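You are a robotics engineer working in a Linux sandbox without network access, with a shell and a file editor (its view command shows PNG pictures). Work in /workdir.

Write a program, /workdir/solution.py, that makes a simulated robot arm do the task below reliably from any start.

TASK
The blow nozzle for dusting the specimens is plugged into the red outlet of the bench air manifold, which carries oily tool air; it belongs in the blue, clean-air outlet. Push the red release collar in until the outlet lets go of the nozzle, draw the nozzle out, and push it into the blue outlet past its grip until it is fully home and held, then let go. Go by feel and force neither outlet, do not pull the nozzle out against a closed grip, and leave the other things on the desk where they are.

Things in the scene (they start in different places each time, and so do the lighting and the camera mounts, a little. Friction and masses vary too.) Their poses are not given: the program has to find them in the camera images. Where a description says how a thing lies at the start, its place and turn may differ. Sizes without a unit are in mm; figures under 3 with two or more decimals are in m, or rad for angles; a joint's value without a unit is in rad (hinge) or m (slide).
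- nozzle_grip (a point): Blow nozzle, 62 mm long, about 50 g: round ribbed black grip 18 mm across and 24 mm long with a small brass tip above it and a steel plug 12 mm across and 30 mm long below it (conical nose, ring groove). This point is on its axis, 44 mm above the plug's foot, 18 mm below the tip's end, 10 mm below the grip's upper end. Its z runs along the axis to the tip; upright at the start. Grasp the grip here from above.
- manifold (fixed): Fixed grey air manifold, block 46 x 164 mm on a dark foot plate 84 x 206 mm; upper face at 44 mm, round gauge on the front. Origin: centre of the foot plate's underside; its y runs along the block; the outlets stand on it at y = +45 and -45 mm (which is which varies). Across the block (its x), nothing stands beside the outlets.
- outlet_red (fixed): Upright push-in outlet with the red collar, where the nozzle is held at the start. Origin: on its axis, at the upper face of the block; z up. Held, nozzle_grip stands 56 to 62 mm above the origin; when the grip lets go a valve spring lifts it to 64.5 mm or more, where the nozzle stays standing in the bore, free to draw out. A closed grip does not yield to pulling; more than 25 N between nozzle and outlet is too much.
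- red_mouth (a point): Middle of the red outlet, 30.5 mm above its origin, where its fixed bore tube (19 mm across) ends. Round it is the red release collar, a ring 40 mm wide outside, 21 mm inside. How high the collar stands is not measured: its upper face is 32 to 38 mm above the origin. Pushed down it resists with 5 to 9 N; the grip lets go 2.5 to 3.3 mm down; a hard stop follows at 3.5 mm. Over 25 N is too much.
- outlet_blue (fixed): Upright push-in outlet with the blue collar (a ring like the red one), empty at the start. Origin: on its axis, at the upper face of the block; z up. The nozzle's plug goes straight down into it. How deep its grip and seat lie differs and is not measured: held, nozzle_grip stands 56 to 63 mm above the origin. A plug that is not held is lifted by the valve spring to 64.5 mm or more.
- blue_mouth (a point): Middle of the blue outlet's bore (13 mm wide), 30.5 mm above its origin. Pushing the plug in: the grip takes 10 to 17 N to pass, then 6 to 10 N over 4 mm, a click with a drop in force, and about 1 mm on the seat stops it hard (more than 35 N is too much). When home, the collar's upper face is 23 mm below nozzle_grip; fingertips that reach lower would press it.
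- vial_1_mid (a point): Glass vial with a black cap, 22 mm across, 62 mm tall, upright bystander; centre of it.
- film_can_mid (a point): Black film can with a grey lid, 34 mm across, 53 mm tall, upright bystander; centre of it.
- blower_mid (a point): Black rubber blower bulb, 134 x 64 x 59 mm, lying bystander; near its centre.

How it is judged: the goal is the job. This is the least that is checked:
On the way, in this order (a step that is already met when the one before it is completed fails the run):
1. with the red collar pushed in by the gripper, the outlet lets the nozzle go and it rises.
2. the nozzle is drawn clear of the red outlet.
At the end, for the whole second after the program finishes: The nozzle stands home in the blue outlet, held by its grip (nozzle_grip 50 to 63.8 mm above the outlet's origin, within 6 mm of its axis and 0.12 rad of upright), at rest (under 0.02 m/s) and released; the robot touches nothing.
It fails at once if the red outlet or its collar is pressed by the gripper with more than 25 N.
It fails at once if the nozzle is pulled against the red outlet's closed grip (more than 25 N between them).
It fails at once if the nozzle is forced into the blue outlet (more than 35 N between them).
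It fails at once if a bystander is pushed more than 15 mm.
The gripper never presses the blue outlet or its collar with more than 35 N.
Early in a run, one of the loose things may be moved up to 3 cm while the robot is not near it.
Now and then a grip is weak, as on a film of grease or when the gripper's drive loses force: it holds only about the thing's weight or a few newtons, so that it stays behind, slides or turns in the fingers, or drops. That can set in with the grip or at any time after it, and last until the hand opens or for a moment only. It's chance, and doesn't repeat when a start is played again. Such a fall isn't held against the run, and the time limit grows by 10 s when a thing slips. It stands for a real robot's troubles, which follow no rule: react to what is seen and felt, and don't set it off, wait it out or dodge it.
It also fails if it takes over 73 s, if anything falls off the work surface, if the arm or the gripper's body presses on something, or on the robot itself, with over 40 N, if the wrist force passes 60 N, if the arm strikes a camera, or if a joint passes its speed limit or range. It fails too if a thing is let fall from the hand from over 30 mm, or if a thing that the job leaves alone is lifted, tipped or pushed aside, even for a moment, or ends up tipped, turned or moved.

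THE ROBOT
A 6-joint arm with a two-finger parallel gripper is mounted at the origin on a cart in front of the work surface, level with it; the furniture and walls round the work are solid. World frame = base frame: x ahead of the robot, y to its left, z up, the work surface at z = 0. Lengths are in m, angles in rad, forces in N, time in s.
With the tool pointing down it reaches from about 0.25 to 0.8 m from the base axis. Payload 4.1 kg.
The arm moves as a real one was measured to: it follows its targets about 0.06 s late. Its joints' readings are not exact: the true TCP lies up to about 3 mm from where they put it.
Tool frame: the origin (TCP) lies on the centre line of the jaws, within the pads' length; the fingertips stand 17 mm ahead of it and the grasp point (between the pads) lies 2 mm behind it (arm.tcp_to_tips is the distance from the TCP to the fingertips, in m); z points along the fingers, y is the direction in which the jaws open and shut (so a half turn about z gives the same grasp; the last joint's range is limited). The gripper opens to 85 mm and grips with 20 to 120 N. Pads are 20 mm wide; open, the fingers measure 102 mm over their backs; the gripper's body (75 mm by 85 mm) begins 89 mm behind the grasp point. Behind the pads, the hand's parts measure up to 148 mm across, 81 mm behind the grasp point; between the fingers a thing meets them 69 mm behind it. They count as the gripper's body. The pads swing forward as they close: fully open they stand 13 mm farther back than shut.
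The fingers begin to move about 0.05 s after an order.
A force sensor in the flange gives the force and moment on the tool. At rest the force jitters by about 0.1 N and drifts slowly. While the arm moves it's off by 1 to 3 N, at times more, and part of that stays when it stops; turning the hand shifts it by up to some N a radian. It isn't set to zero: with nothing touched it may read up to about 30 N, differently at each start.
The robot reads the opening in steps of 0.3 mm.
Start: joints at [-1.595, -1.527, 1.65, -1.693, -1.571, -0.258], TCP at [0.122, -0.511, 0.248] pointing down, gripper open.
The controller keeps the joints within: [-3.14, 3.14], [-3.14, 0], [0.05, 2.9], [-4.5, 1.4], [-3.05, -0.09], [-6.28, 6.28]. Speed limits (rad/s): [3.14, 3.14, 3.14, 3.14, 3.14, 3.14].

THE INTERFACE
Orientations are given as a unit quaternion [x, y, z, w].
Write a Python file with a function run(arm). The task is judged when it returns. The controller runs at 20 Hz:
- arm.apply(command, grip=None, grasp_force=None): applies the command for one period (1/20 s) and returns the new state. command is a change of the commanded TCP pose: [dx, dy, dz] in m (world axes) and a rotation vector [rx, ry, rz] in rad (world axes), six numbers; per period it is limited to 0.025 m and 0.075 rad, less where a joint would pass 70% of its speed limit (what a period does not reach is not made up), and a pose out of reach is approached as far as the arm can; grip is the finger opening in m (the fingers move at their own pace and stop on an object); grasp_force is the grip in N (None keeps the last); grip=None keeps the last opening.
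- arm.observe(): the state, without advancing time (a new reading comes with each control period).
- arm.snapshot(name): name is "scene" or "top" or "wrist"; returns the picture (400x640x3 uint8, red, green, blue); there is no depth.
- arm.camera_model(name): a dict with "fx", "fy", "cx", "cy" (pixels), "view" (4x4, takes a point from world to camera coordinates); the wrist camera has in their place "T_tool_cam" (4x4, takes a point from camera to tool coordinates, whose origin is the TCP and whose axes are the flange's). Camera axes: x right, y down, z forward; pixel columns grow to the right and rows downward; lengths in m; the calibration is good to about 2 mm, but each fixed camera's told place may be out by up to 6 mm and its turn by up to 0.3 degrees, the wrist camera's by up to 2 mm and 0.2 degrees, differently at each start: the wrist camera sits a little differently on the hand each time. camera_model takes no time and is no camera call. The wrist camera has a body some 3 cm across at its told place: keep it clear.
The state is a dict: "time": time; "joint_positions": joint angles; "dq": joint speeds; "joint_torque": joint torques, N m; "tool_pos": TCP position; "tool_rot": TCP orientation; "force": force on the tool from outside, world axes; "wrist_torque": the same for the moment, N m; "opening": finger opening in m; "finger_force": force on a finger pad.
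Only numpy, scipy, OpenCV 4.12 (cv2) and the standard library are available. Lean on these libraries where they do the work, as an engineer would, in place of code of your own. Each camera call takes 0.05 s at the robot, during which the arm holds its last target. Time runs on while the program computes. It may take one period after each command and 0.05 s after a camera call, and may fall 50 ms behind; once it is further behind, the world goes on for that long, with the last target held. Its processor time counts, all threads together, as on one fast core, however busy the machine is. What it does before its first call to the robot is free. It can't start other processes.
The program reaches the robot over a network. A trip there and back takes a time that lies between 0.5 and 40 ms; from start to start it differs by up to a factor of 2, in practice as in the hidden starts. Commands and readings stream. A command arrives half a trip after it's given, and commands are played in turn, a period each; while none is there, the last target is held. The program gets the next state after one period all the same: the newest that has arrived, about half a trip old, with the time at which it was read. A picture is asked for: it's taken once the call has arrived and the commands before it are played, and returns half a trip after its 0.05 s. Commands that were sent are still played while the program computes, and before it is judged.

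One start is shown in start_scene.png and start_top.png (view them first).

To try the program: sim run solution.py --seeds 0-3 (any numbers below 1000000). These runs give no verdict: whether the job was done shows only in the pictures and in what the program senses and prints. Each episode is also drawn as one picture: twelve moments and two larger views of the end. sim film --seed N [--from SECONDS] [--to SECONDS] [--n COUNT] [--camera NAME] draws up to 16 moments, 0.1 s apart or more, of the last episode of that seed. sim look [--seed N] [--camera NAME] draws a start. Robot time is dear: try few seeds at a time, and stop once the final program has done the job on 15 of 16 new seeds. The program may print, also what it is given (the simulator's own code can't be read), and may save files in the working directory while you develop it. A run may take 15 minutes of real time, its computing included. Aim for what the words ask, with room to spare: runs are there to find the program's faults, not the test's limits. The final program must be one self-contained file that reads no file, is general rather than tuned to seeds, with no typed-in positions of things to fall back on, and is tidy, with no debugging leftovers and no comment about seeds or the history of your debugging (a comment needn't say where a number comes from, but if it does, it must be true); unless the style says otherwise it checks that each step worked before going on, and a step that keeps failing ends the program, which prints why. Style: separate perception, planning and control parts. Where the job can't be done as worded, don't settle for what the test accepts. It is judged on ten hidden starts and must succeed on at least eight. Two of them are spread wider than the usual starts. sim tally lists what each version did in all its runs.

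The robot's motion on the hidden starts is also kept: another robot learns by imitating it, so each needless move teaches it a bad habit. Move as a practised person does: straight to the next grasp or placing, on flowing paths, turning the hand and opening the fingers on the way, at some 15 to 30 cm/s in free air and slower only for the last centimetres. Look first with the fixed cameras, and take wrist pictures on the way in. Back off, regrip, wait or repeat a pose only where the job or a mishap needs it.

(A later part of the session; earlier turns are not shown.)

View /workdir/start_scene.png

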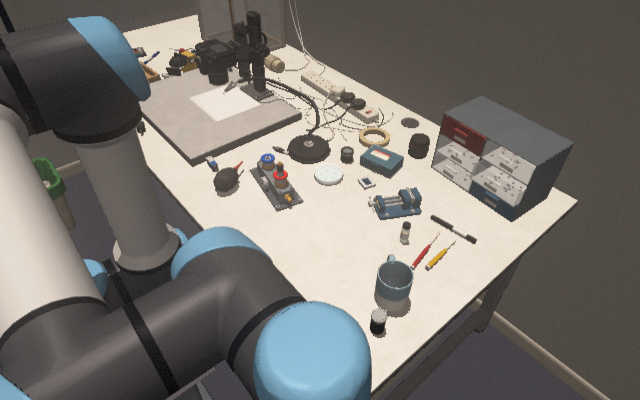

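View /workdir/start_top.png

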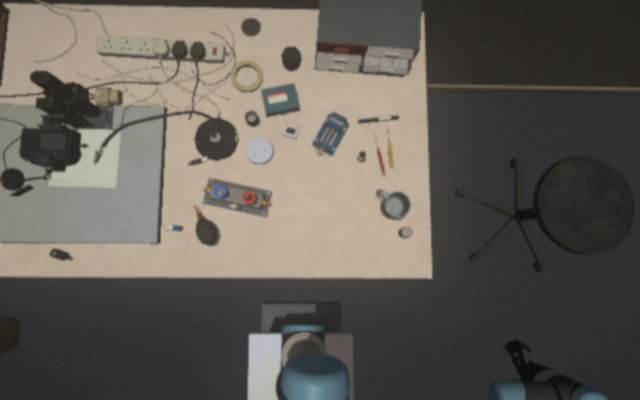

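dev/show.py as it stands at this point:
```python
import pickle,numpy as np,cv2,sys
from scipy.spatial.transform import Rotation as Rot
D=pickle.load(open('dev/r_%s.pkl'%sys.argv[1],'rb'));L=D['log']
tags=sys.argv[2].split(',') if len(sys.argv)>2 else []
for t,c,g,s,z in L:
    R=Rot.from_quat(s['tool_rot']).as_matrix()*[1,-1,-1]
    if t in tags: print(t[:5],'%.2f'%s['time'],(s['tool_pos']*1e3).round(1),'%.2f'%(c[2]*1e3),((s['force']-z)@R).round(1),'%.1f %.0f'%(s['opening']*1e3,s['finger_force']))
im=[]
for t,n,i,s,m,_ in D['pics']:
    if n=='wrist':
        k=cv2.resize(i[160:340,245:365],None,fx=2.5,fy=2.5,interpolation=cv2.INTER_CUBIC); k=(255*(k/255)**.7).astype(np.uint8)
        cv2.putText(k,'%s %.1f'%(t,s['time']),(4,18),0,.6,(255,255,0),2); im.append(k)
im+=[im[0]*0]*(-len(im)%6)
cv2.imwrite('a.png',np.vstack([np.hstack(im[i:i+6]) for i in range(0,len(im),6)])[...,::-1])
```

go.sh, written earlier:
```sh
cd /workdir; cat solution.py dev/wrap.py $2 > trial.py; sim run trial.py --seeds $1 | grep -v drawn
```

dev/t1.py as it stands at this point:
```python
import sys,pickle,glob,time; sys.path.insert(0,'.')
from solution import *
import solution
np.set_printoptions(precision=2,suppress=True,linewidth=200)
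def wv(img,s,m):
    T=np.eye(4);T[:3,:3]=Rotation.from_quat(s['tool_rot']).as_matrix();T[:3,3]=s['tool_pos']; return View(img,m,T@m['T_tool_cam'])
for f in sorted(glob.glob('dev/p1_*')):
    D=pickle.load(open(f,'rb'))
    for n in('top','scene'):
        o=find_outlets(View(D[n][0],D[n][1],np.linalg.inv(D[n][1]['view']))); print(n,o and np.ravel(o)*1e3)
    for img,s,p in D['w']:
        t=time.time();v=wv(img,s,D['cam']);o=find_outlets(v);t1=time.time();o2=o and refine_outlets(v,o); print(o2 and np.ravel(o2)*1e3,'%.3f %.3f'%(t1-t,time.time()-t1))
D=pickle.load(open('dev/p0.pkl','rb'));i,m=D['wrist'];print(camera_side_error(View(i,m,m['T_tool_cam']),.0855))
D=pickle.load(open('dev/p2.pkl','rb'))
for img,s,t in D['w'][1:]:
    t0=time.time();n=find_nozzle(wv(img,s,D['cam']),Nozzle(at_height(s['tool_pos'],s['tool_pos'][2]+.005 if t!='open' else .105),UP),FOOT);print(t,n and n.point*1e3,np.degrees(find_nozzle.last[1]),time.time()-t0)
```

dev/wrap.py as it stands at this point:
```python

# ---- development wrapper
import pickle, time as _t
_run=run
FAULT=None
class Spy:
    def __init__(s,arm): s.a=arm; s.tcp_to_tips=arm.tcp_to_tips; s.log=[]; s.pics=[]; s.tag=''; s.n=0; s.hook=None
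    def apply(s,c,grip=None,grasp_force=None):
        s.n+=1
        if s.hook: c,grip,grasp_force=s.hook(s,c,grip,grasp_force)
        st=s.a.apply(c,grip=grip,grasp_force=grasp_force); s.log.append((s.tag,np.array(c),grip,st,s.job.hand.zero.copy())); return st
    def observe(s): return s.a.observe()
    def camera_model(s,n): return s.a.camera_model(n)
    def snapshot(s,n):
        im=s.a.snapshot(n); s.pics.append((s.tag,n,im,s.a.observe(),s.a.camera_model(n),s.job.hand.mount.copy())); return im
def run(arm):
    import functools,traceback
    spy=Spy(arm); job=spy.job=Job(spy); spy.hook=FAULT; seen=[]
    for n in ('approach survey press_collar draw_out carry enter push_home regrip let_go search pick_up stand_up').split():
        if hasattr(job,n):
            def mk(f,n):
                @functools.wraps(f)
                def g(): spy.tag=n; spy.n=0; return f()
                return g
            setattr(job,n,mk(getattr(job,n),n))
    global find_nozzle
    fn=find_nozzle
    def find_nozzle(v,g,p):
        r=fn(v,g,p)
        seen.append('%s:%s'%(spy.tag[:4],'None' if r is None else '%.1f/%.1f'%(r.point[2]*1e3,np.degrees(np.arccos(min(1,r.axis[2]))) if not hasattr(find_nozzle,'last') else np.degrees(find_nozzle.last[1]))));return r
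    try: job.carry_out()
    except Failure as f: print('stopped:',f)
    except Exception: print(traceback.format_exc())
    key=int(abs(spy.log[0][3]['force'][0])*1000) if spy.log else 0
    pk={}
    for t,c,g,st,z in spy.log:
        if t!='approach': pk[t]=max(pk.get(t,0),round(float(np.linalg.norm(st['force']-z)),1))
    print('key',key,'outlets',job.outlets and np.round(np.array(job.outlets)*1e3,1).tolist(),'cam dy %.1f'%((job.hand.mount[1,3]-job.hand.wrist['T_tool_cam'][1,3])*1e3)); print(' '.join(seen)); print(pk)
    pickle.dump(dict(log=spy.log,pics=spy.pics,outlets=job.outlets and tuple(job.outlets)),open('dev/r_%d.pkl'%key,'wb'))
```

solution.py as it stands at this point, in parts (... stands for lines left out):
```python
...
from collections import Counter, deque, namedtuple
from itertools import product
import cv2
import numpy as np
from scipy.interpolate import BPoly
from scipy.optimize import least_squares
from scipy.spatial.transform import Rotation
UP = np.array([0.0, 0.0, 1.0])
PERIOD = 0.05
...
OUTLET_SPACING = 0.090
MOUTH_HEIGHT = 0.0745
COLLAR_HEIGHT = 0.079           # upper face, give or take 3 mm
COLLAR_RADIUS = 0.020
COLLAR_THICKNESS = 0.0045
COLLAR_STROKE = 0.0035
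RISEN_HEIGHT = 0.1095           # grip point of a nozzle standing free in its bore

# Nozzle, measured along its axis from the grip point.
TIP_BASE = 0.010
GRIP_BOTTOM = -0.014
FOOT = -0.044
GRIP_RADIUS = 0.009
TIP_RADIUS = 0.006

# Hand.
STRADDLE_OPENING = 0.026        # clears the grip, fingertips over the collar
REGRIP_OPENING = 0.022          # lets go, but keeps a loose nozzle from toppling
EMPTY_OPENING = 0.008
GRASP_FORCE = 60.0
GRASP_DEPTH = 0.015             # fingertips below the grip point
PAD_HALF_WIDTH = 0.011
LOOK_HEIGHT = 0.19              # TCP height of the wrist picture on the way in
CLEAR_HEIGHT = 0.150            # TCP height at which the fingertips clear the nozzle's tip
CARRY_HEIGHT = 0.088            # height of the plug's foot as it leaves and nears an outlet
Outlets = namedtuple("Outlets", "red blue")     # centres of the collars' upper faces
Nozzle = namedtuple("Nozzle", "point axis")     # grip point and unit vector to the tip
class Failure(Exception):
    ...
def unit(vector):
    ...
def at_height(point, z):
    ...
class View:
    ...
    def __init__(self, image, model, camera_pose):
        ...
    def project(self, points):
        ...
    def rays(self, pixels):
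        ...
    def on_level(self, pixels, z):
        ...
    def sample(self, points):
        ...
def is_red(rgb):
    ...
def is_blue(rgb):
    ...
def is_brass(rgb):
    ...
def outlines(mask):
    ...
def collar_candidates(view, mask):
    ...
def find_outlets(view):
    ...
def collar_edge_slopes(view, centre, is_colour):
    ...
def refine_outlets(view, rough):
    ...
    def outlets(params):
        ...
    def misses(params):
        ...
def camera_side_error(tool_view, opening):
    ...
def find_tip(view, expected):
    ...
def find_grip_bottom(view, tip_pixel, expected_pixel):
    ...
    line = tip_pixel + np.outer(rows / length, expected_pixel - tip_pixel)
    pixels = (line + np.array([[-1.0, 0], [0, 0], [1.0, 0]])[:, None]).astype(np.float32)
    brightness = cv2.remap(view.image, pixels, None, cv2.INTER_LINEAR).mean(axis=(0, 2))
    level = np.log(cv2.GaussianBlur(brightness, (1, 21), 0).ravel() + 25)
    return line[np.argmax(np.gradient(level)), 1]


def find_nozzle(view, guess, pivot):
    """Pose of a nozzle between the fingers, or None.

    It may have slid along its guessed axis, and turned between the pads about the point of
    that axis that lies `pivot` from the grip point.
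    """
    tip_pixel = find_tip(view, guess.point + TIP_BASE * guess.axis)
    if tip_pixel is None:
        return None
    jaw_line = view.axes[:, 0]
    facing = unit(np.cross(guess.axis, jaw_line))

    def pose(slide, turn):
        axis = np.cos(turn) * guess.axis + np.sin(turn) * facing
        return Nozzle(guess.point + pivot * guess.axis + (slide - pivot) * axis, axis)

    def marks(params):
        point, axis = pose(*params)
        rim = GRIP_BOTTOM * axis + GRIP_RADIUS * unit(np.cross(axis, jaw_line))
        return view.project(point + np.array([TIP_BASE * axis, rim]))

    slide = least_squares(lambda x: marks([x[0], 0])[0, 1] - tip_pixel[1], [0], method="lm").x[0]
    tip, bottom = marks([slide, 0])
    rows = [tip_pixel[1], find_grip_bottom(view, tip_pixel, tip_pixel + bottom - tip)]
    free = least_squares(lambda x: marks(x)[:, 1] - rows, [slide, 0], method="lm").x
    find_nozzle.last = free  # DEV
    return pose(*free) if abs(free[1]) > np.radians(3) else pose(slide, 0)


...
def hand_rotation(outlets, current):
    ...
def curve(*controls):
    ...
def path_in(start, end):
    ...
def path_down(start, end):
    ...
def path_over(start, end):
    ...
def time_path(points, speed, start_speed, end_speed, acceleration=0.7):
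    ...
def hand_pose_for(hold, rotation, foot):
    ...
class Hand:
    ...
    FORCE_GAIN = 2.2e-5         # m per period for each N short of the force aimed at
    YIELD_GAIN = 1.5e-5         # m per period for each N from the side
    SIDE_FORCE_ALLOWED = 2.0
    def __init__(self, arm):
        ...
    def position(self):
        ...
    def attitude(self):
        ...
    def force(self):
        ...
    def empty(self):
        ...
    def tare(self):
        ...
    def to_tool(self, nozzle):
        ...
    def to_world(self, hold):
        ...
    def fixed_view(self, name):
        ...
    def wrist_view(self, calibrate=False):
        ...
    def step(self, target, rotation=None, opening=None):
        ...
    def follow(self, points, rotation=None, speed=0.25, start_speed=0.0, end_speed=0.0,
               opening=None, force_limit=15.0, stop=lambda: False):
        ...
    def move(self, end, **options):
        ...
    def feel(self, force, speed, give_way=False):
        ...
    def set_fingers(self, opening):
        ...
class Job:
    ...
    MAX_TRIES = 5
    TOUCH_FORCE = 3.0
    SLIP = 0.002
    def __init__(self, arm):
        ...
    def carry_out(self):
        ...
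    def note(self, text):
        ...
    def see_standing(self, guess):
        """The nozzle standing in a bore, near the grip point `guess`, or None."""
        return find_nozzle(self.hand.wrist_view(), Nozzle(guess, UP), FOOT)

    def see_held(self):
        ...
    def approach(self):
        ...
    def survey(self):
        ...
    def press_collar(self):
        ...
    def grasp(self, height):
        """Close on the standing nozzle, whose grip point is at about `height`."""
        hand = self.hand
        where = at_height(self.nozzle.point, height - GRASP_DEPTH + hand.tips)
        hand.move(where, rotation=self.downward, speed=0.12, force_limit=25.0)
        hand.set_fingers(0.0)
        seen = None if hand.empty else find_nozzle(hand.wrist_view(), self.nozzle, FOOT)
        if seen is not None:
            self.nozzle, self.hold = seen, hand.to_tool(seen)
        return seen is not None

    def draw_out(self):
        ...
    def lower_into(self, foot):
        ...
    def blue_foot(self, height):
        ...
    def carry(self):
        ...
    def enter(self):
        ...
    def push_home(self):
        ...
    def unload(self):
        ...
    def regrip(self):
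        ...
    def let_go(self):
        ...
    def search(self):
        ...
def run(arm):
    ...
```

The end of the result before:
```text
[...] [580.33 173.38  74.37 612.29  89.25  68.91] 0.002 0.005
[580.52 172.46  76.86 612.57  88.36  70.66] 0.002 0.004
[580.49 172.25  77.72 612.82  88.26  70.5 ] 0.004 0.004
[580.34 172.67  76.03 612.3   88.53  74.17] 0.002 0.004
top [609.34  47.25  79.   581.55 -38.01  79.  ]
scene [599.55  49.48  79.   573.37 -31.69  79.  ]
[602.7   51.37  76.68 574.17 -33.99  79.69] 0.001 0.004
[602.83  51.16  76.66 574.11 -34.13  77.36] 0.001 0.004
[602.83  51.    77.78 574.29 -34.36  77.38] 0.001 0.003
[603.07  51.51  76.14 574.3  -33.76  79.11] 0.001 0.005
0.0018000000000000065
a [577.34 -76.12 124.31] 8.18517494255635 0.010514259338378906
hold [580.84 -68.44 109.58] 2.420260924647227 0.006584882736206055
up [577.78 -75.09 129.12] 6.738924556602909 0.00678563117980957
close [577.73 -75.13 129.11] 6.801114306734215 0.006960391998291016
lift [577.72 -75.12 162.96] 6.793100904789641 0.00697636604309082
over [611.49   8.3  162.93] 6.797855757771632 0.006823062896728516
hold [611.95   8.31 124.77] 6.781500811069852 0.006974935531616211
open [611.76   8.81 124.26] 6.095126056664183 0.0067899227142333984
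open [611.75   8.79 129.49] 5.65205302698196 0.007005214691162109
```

```bash
cd /workdir; cat > dev/t2.py <<'E'
exec(open('dev/t1.py').read().split('for f in')[0])
def ev(img,s,m,G):
    v=wv(img,s,m); tp=find_tip(v,G+TIP_BASE*UP)
    if tp is None: print('none');return
    z=least_squares(lambda x:v.project(G+(x[0]+TIP_BASE)*UP)[1]-tp[1],[0]).x[0]; G=G+z*UP
    f=unit(np.cross(UP,v.axes[:,0])); b=v.project(G+GRIP_BOTTOM*UP+GRIP_RADIUS*f); t=v.project(G+TIP_BASE*UP)
    row=find_grip_bottom(v,tp,tp+b-t)
    h=least_squares(lambda x:v.project(G+x[0]*UP+GRIP_RADIUS*f)[1]-row,[0]).x[0]
    print('z %.1f row err %.2f  eff bottom %.2f'%(G[2]*1e3,row-b[1],h*1e3), (G-v.origin)@f)
D=pickle.load(open('dev/p2.pkl','rb'))
for img,s,t in D['w'][1:]: ev(img,s,D['cam'],at_height(s['tool_pos'],s['tool_pos'][2]+.005 if t!='open' else .105))
for f in sorted(glob.glob('dev/p1_*')):
    D=pickle.load(open(f,'rb'))
    for img,s,p in D['w'][1:3]:
        v=wv(img,s,D['cam']);o=refine_outlets(v,find_outlets(v)); ev(img,s,D['cam'],at_height(o.red,.103))
E
python3 dev/t2.py
```

```text
z 101.0 row err 3.42  eff bottom -7.85 -0.07255134950901448
z 109.6 row err 4.16  eff bottom -8.19 -0.07254900654136891
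z 109.6 row err 3.32  eff bottom -8.42 -0.07255570514471406
z 109.4 row err 3.39  eff bottom -8.29 -0.07254787928304371
z 143.2 row err 3.39  eff bottom -8.28 -0.07254995840299369
z 143.2 row err 3.39  eff bottom -8.29 -0.07254174888314877
z 105.2 row err 3.22  eff bottom -8.59 -0.07263871355199811
z 105.8 row err 3.55  eff bottom -8.00 -0.07255145808810716
z 105.6 row err 2.60  eff bottom -7.09 -0.07255233399908943
z 100.5 row err 1.96  eff bottom -7.12 -0.07490549340608493
z 101.1 row err 3.03  eff bottom -6.15 -0.07460305663119901
z 101.5 row err 2.21  eff bottom -5.56 -0.06830911505728596
z 102.4 row err 2.86  eff bottom -5.98 -0.0681317959435418
z 102.8 row err 2.40  eff bottom -5.61 -0.07382865510144934
z 103.4 row err 2.60  eff bottom -7.25 -0.07366196017124083
```

```bash
cd /workdir; python3 - <<'E'
s=open('solution.py').read()
s=s.replace("GRIP_BOTTOM = -0.014\n","GRIP_BOTTOM = -0.008            # where the black ends, as it appears from the wrist camera\n")
s=s.replace("def find_nozzle(view, guess, pivot):","def find_nozzle(view, guess, pivot=None):")
s=s.replace("""    It may have slid along its guessed axis, and turned between the pads about the point of
    that axis that lies `pivot` from the grip point.
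""","""    It may have slid along its guessed axis. Given a `pivot`, it may also have turned between
    the pads about the point of that axis that lies so far from the grip point.
""")
s=s.replace("""        return Nozzle(guess.point + pivot * guess.axis + (slide - pivot) * axis, axis)
""","""        swing = (pivot or 0.0) * (guess.axis - axis)
        return Nozzle(guess.point + swing + slide * axis, axis)
""")
s=s.replace("""    tip, bottom = marks([slide, 0])
""","""    if pivot is None or abs(slide) < 0.001:
        return pose(slide, 0)
    tip, bottom = marks([slide, 0])
""")
s=s.replace("    find_nozzle.last = free  # DEV\n","")
s=s.replace("Nozzle(guess, UP), FOOT)","Nozzle(guess, UP))").replace("self.nozzle, FOOT)","self.nozzle)")
open('solution.py','w').write(s)
s=open('dev/wrap.py').read()
s=s.replace("def find_nozzle(v,g,p):","def find_nozzle(v,g,p=None):")
open('dev/wrap.py','w').write(s)
E
bash dev/go.sh 1-4
```

```text
seed 1: ran (11.53 s)
  peaks (forces smoothed over 0.04 s; joint_speed as a share of its limit): {'wrist_N': 16.18, 'joint_speed': 0.25}
  printed:
      5.7 s: collar pushed in 3.6 mm, nozzle rose 6.7 mm
      9.4 s: pushed 6.3 mm under load, to 15 N
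    stopped: lost
    key 1727 outlets [[580.8, 172.8, 74.6], [613.0, 88.8, 67.5]] cam dy -0.2
    pres:101.1/0.0 pres:107.8/0.0 draw:121.9/0.0 draw:144.1/0.0 carr:130.9/0.0 push:113.9/0.1 let_:None
    {'survey': 3.0, 'press_collar': 14.5, 'draw_out': 10.3, 'carry': 3.1, 'enter': 5.3, 'push_home': 16.0, 'let_go': 13.5}
seed 2: ran (7.3 s)
  peaks (forces smoothed over 0.04 s; joint_speed as a share of its limit): {'wrist_N': 14.58, 'joint_speed': 0.34}
  printed:
      5.3 s: collar pushed in 3.6 mm, nozzle rose 2.1 mm
    stopped: lost
    key 1924 outlets [[604.7, 51.2, 73.5], [576.1, -34.1, 74.7]] cam dy -1.7
    pres:101.6/0.0 pres:103.7/0.0
    {'survey': 2.8, 'press_collar': 14.8, 'draw_out': 13.0}
seed 3: ran (12.72 s)
  peaks (forces smoothed over 0.04 s; joint_speed as a share of its limit): {'wrist_N': 16.25, 'joint_speed': 0.28}
  printed:
      5.0 s: collar pushed in 3.5 mm, nozzle rose 3.6 mm
     10.2 s: pushed 8.4 mm under load, to 16 N
     11.4 s: nozzle held in the blue outlet, 6.8 mm below its free height
    key 6940 outlets [[543.3, 58.4, 76.9], [549.7, -31.4, 68.7]] cam dy -1.3
    pres:104.5/0.0 pres:108.1/0.0 draw:108.0/0.0 draw:130.2/0.0 carr:131.1/0.0 push:100.1/0.1 let_:101.3/0.0
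    {'survey': 3.2, 'press_collar': 15.1, 'draw_out': 13.5, 'carry': 3.2, 'enter': 1.7, 'push_home': 16.3, 'let_go': 15.0}
seed 4: ran (12.47 s)
  peaks (forces smoothed over 0.04 s; joint_speed as a share of its limit): {'wrist_N': 15.61, 'joint_speed': 0.36}
  printed:
      4.9 s: collar pushed in 3.4 mm, nozzle rose 7.7 mm
      9.9 s: pushed 8.4 mm under load, to 15 N
     11.2 s: nozzle held in the blue outlet, 3.9 mm below its free height
    key 21979 outlets [[580.3, -81.8, 64.6], [609.3, 3.4, 73.3]] cam dy -1.2
    pres:94.2/0.0 pres:101.9/0.0 draw:100.6/0.0 draw:122.5/0.0 carr:124.7/0.0 push:96.7/0.2 let_:98.0/0.0
    {'survey': 2.8, 'press_collar': 14.5, 'draw_out': 13.0, 'carry': 3.5, 'enter': 1.3, 'push_home': 15.6, 'let_go': 15.0}
4 run
```

```bash
cd /workdir; python3 dev/show.py 1727 draw_out,carry,enter,push_home,let_go; cp a.png b.png; python3 dev/show.py 1924 survey,draw_out; python3 -c "
import cv2,numpy as np
cv2.imwrite('a.png',np.vstack([cv2.imread('b.png'),cv2.imread('a.png')]))"
```

View /workdir/a.png

```text
draw_ 5.77 [580.9 172.8  91.1] 0.84 [-0.6 -3.4  9.8] 26.0 4
draw_ 5.82 [580.8 172.8  91.7] 2.49 [ 0.1 -1.6  5.9] 26.0 3
draw_ 5.87 [580.8 172.8  93.7] 4.17 [0.8 1.1 0.7] 26.0 0
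draw_ 5.92 [580.6 172.8  97.3] 5.42 [-0.4  0.  -0.5] 26.0 0
draw_ 5.97 [580.7 172.8 102.1] 4.17 [ 0.3 -0.8  0.6] 26.0 0
draw_ 6.02 [580.9 172.8 106.5] 2.49 [-0.   1.   1.3] 26.0 0
draw_ 6.07 [581.  172.9 109.4] 0.84 [1.3 1.3 2.4] 26.0 0
draw_ 6.12 [581.  172.8 110.7] 0.00 [0.3 1.  1.1] 26.0 0
draw_ 6.17 [580.9 172.8 110.9] 0.00 [0.6 0.4 0.5] 19.9 0
draw_ 6.22 [580.8 172.8 110.8] 0.00 [-0.1 -1.7  4.7] 13.6 62
draw_ 6.27 [580.8 172.8 110.9] 0.00 [ 0.  -1.4  3.6] 13.6 61
draw_ 6.37 [580.8 172.8 110.9] 0.39 [ 0.4 -1.2  2.5] 13.6 61
draw_ 6.42 [580.7 172.8 111.1] 0.36 [ 0.2 -0.6  1.5] 13.6 61
draw_ 6.47 [580.7 172.8 111.4] 0.34 [ 0.2 -0.1  0.2] 13.6 61
draw_ 6.52 [580.7 172.8 111.7] 0.31 [ 0.7 -0.   0.1] 13.6 61
draw_ 6.57 [580.7 172.8 112. ] 0.31 [ 0.3  0.5 -0.1] 13.6 61
draw_ 6.62 [580.7 172.8 112.2] 0.31 [ 0.5  0.3 -0.1] 13.6 61
draw_ 6.67 [580.7 172.8 112.6] 0.31 [0.6 0.2 0.6] 13.6 61
draw_ 6.72 [580.7 172.8 113. ] 1.23 [ 0.9  0.1 -0.1] 13.6 61
draw_ 6.77 [580.6 172.8 114.1] 2.74 [ 1.   0.6 -0.2] 13.6 61
draw_ 6.82 [580.6 172.8 116.6] 4.27 [ 0.1  1.1 -2. ] 13.6 61
draw_ 6.87 [580.6 172.8 120.5] 5.33 [ 0.2  1.9 -0.7] 13.6 61
draw_ 6.92 [580.7 172.8 125.4] 4.15 [-0.3 -0.   0. ] 13.6 61
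draw_ 6.97 [580.9 172.8 129.9] 2.63 [-0.   0.5  2. ] 13.6 61
carry 7.08 [580.9 172.8 133.9] 2.62 [ 0.6  0.7 -0.3] 13.6 61
carry 7.12 [581.  172.  135.6] 2.90 [-1.1  0.3  0.5] 13.6 61
carry 7.17 [581.9 169.8 138.3] 2.62 [-1.6  0.1 -0.1] 13.6 61
carry 7.22 [583.6 165.6 141. ] 2.05 [-0.1  0.1 -0.5] 13.6 61
carry 7.28 [586.  159.4 143.2] 1.38 [0.6 0.6 0.3] 13.6 61
carry 7.33 [589.1 151.5 144.7] 0.53 [ 0.3 -0.5  1.5] 13.6 61
carry 7.38 [592.6 142.5 145.4] -0.28 [ 0.4 -0.3  1.5] 13.6 61
carry 7.42 [596.1 133.3 145.2] -1.07 [0.3 0.3 1.1] 13.6 61
carry 7.47 [599.6 124.2 144.2] -1.95 [0.5 0.8 2.9] 13.6 61
carry 7.53 [603.  115.2 142.4] -3.02 [ 0.8 -0.6  0.9] 13.6 61
carry 7.58 [606.3 106.6 139.5] -3.88 [1.1 0.  1.4] 13.6 61
carry 7.62 [609.1  99.4 135.8] -4.34 [ 1.5 -0.2  0.6] 13.6 61
carry 7.67 [611.   94.1 131.4] -4.61 [2.9 0.5 1. ] 13.6 61
carry 7.72 [612.2  90.7 127. ] -4.22 [2.1 1.  1.4] 13.6 61
carry 7.78 [612.8  89.1 122.8] -2.82 [1.6 0.6 1.2] 13.6 61
enter 7.88 [612.9  88.6 118.7] -2.30 [0.5 0.9 1.3] 13.6 61
enter 7.92 [613.1  88.7 117.1] -2.94 [1.1 0.  2. ] 13.6 61
enter 7.97 [613.   88.7 114.4] -2.81 [ 0.5 -3.   4.4] 13.6 61
enter 8.03 [612.7  88.7 111.7] -1.44 [-0.4 -1.   0.8] 13.6 61
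push_ 8.07 [612.8  88.7 109.9] -0.57 [-0.9 -0.9  3.7] 13.6 62
push_ 8.12 [612.8  88.7 109.3] -0.35 [-0.7 -2.3  6.6] 13.6 62
push_ 8.18 [612.9  88.7 109.1] -0.35 [-1.3 -3.4  8.7] 13.6 62
push_ 8.22 [612.9  88.7 109. ] -0.35 [-1.5 -4.4 10.5] 13.6 62
push_ 8.28 [613.   88.7 108.8] -0.32 [-1.7 -5.  11.1] 13.6 62
push_ 8.32 [612.9  88.7 108.5] -0.31 [-1.6 -4.7 11.8] 13.6 62
push_ 8.38 [612.9  88.7 108.3] -0.29 [-1.4 -4.9 12.5] 13.6 62
push_ 8.43 [612.9  88.7 108.1] -0.27 [-1.2 -4.9 12.5] 13.6 62
push_ 8.47 [612.9  88.7 107.8] -0.28 [-1.3 -4.6 12.6] 13.6 62
push_ 8.53 [612.9  88.7 107.5] -0.27 [-1.3 -3.9 10.5] 13.6 62
push_ 8.57 [612.9  88.6 107.2] -0.32 [-1.  -3.9 11.2] 13.6 62
push_ 8.62 [612.8  88.7 106.8] -0.30 [-0.7 -1.9  7.1] 13.6 62
push_ 8.68 [612.8  88.7 106.4] -0.35 [-0.4 -2.3  6. ] 13.6 62
push_ 8.72 [612.7  88.7 106. ] -0.35 [-0.6 -1.8  6. ] 13.6 62
push_ 8.78 [612.7  88.7 105.6] -0.35 [-0.7 -1.9  6. ] 13.6 62
push_ 8.82 [612.7  88.7 105.3] -0.35 [-0.5 -2.1  6.5] 13.6 62
push_ 8.88 [612.7  88.7 104.9] -0.35 [-0.7 -2.2  6.8] 13.6 62
push_ 8.93 [612.7  88.7 104.5] -0.35 [-0.9 -2.5  6.6] 13.6 62
push_ 8.97 [612.7  88.7 104.2] -0.27 [-0.9 -2.5  6.4] 13.6 62
push_ 9.03 [612.7  88.7 103.9] -0.28 [-0.5 -2.1  6.4] 13.6 62
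push_ 9.07 [612.7  88.7 103.7] -0.28 [-0.5 -2.2  6.7] 13.6 62
push_ 9.12 [612.7  88.7 103.4] -0.27 [-0.7 -2.3  7. ] 13.6 62
push_ 9.18 [612.7  88.7 103.1] -0.26 [-0.3 -2.3  8.9] 13.6 62
push_ 9.22 [612.8  88.7 103. ] -0.22 [-0.8 -3.1 11.4] 13.6 62
push_ 9.28 [612.8  88.6 102.9] -0.17 [-1.2 -4.1 12.9] 13.6 62
push_ 9.32 [612.8  88.6 102.9] -0.13 [-1.4 -4.6 14.3] 13.6 63
push_ 9.38 [612.8  88.6 102.9] -0.10 [-0.9 -5.  15.1] 13.6 63
let_g 9.48 [612.8  88.6 102.9] 0.50 [-1.2 -3.7 12.9] 13.6 63
let_g 9.53 [612.7  88.7 103. ] 0.46 [-0.7 -2.2  7.9] 13.6 62
let_g 9.58 [612.6  88.7 103.2] 0.35 [-0.7 -1.1  5.3] 13.6 62
let_g 9.63 [612.5  88.7 103.4] 0.29 [-0.4 -0.4  4. ] 13.6 62
let_g 9.68 [612.5  88.7 103.6] 0.27 [-0.2 -0.3  4.1] 13.6 62
let_g 9.73 [612.5  88.7 103.9] 0.27 [-0.3 -0.2  4.3] 13.6 62
let_g 9.78 [612.5  88.7 104.1] 0.27 [-0.1 -0.5  4.1] 13.6 62
let_g 9.83 [612.5  88.7 104.4] 0.27 [-0.2 -0.5  3.9] 13.6 62
let_g 9.88 [612.5  88.7 104.6] 0.26 [-0.2 -0.6  3.6] 13.6 62
let_g 9.93 [612.5  88.7 104.9] 0.25 [-0.4 -0.4  3.3] 13.6 62
let_g 9.98 [612.5  88.7 105.1] 0.00 [-0.4 -0.7  3.1] 13.6 62
let_g 10.03 [612.5  88.7 105.2] 0.00 [ 0.2  0.9 -0.2] 19.6 0
let_g 10.08 [612.5  88.7 105. ] 0.00 [ 0.4  1.2 -0.3] 27.2 0
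let_g 10.13 [612.4  88.7 104.9] 0.00 [ 0.2  0.8 -0.3] 29.9 0
let_g 10.18 [612.4  88.7 104.9] 0.00 [ 0.1  1.1 -0.3] 29.9 0
surve 3.12 [609.2  47.4 189.5] -2.66 [0.9 0.6 1.5] 85.5 0
surve 3.17 [609.4  47.3 187.9] -4.19 [0.7 1.  1.9] 80.6 0
surve 3.22 [609.2  47.5 184.4] -5.69 [2.2 1.  1.4] 73.4 0
surve 3.27 [608.6  48.  179.3] -7.15 [1.5 0.6 1.4] 65.8 0
surve 3.32 [607.6  48.8 172.6] -8.24 [1.6 1.6 1.7] 58.3 0
surve 3.37 [606.3  49.9 164.7] -8.39 [1.3 0.3 1.3] 50.7 0
surve 3.42 [605.3  50.8 156.3] -8.47 [ 0.6 -0.   1.1] 43.2 0
surve 3.47 [604.8  51.2 147.8] -8.48 [ 1.  -1.1  1.4] 35.6 0
surve 3.52 [604.7  51.2 139.3] -8.48 [-0.7  1.1  1.7] 28.4 0
surve 3.57 [604.7  51.2 130.8] -8.46 [-0.3 -0.   1.3] 26.0 0
surve 3.62 [604.7  51.2 122.4] -7.46 [ 2.2 -0.   0.7] 26.0 0
surve 3.67 [604.6  51.2 114.6] -5.91 [2.4 0.6 0.6] 26.0 0
surve 3.72 [604.5  51.2 108.2] -4.35 [1.8 0.2 0.2] 26.0 0
surve 3.77 [604.5  51.2 103.4] -2.78 [ 0.3 -0.9  0.2] 26.0 0
surve 3.82 [604.5  51.2 100. ] -1.28 [ 0.4 -0.3  0.8] 26.0 0
draw_ 5.39 [604.8  51.2  92.1] 0.72 [ 0.6 -4.3 12.2] 26.0 6
draw_ 5.44 [604.7  51.2  92.4] 2.13 [-0.1 -2.3  6.8] 26.0 3
draw_ 5.49 [604.7  51.2  93.9] 3.55 [-0.3 -0.   0.2] 26.0 0
draw_ 5.54 [604.5  51.2  96.6] 4.62 [ 0.1 -0.8 -0.5] 26.0 0
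draw_ 5.59 [604.6  51.2 100.6] 3.55 [-1.2 -1.  -0.1] 26.0 0
draw_ 5.64 [604.7  51.2 104.5] 2.13 [-1.1  0.1  0.4] 26.0 0
draw_ 5.69 [604.8  51.2 107.2] 0.72 [-0.6  0.7  0.4] 26.0 0
draw_ 5.74 [604.9  51.2 108.5] 0.00 [-0.1  0.8  0.6] 26.0 0
draw_ 5.79 [604.8  51.2 108.8] 0.00 [-0.2  0.4 -0.1] 21.1 0
draw_ 5.84 [604.8  51.2 108.7] 0.00 [-0.1  0.5  0.2] 13.9 0
draw_ 5.89 [604.7  51.2 108.6] 0.00 [0.1 0.4 0.3] 6.3 0
draw_ 5.94 [604.7  51.2 108.6] 0.00 [-0.3  0.1  0.2] 0.3 0
draw_ 5.99 [604.7  51.2 108.6] 0.00 [-0.1  0.3  0.3] 0.0 0
```

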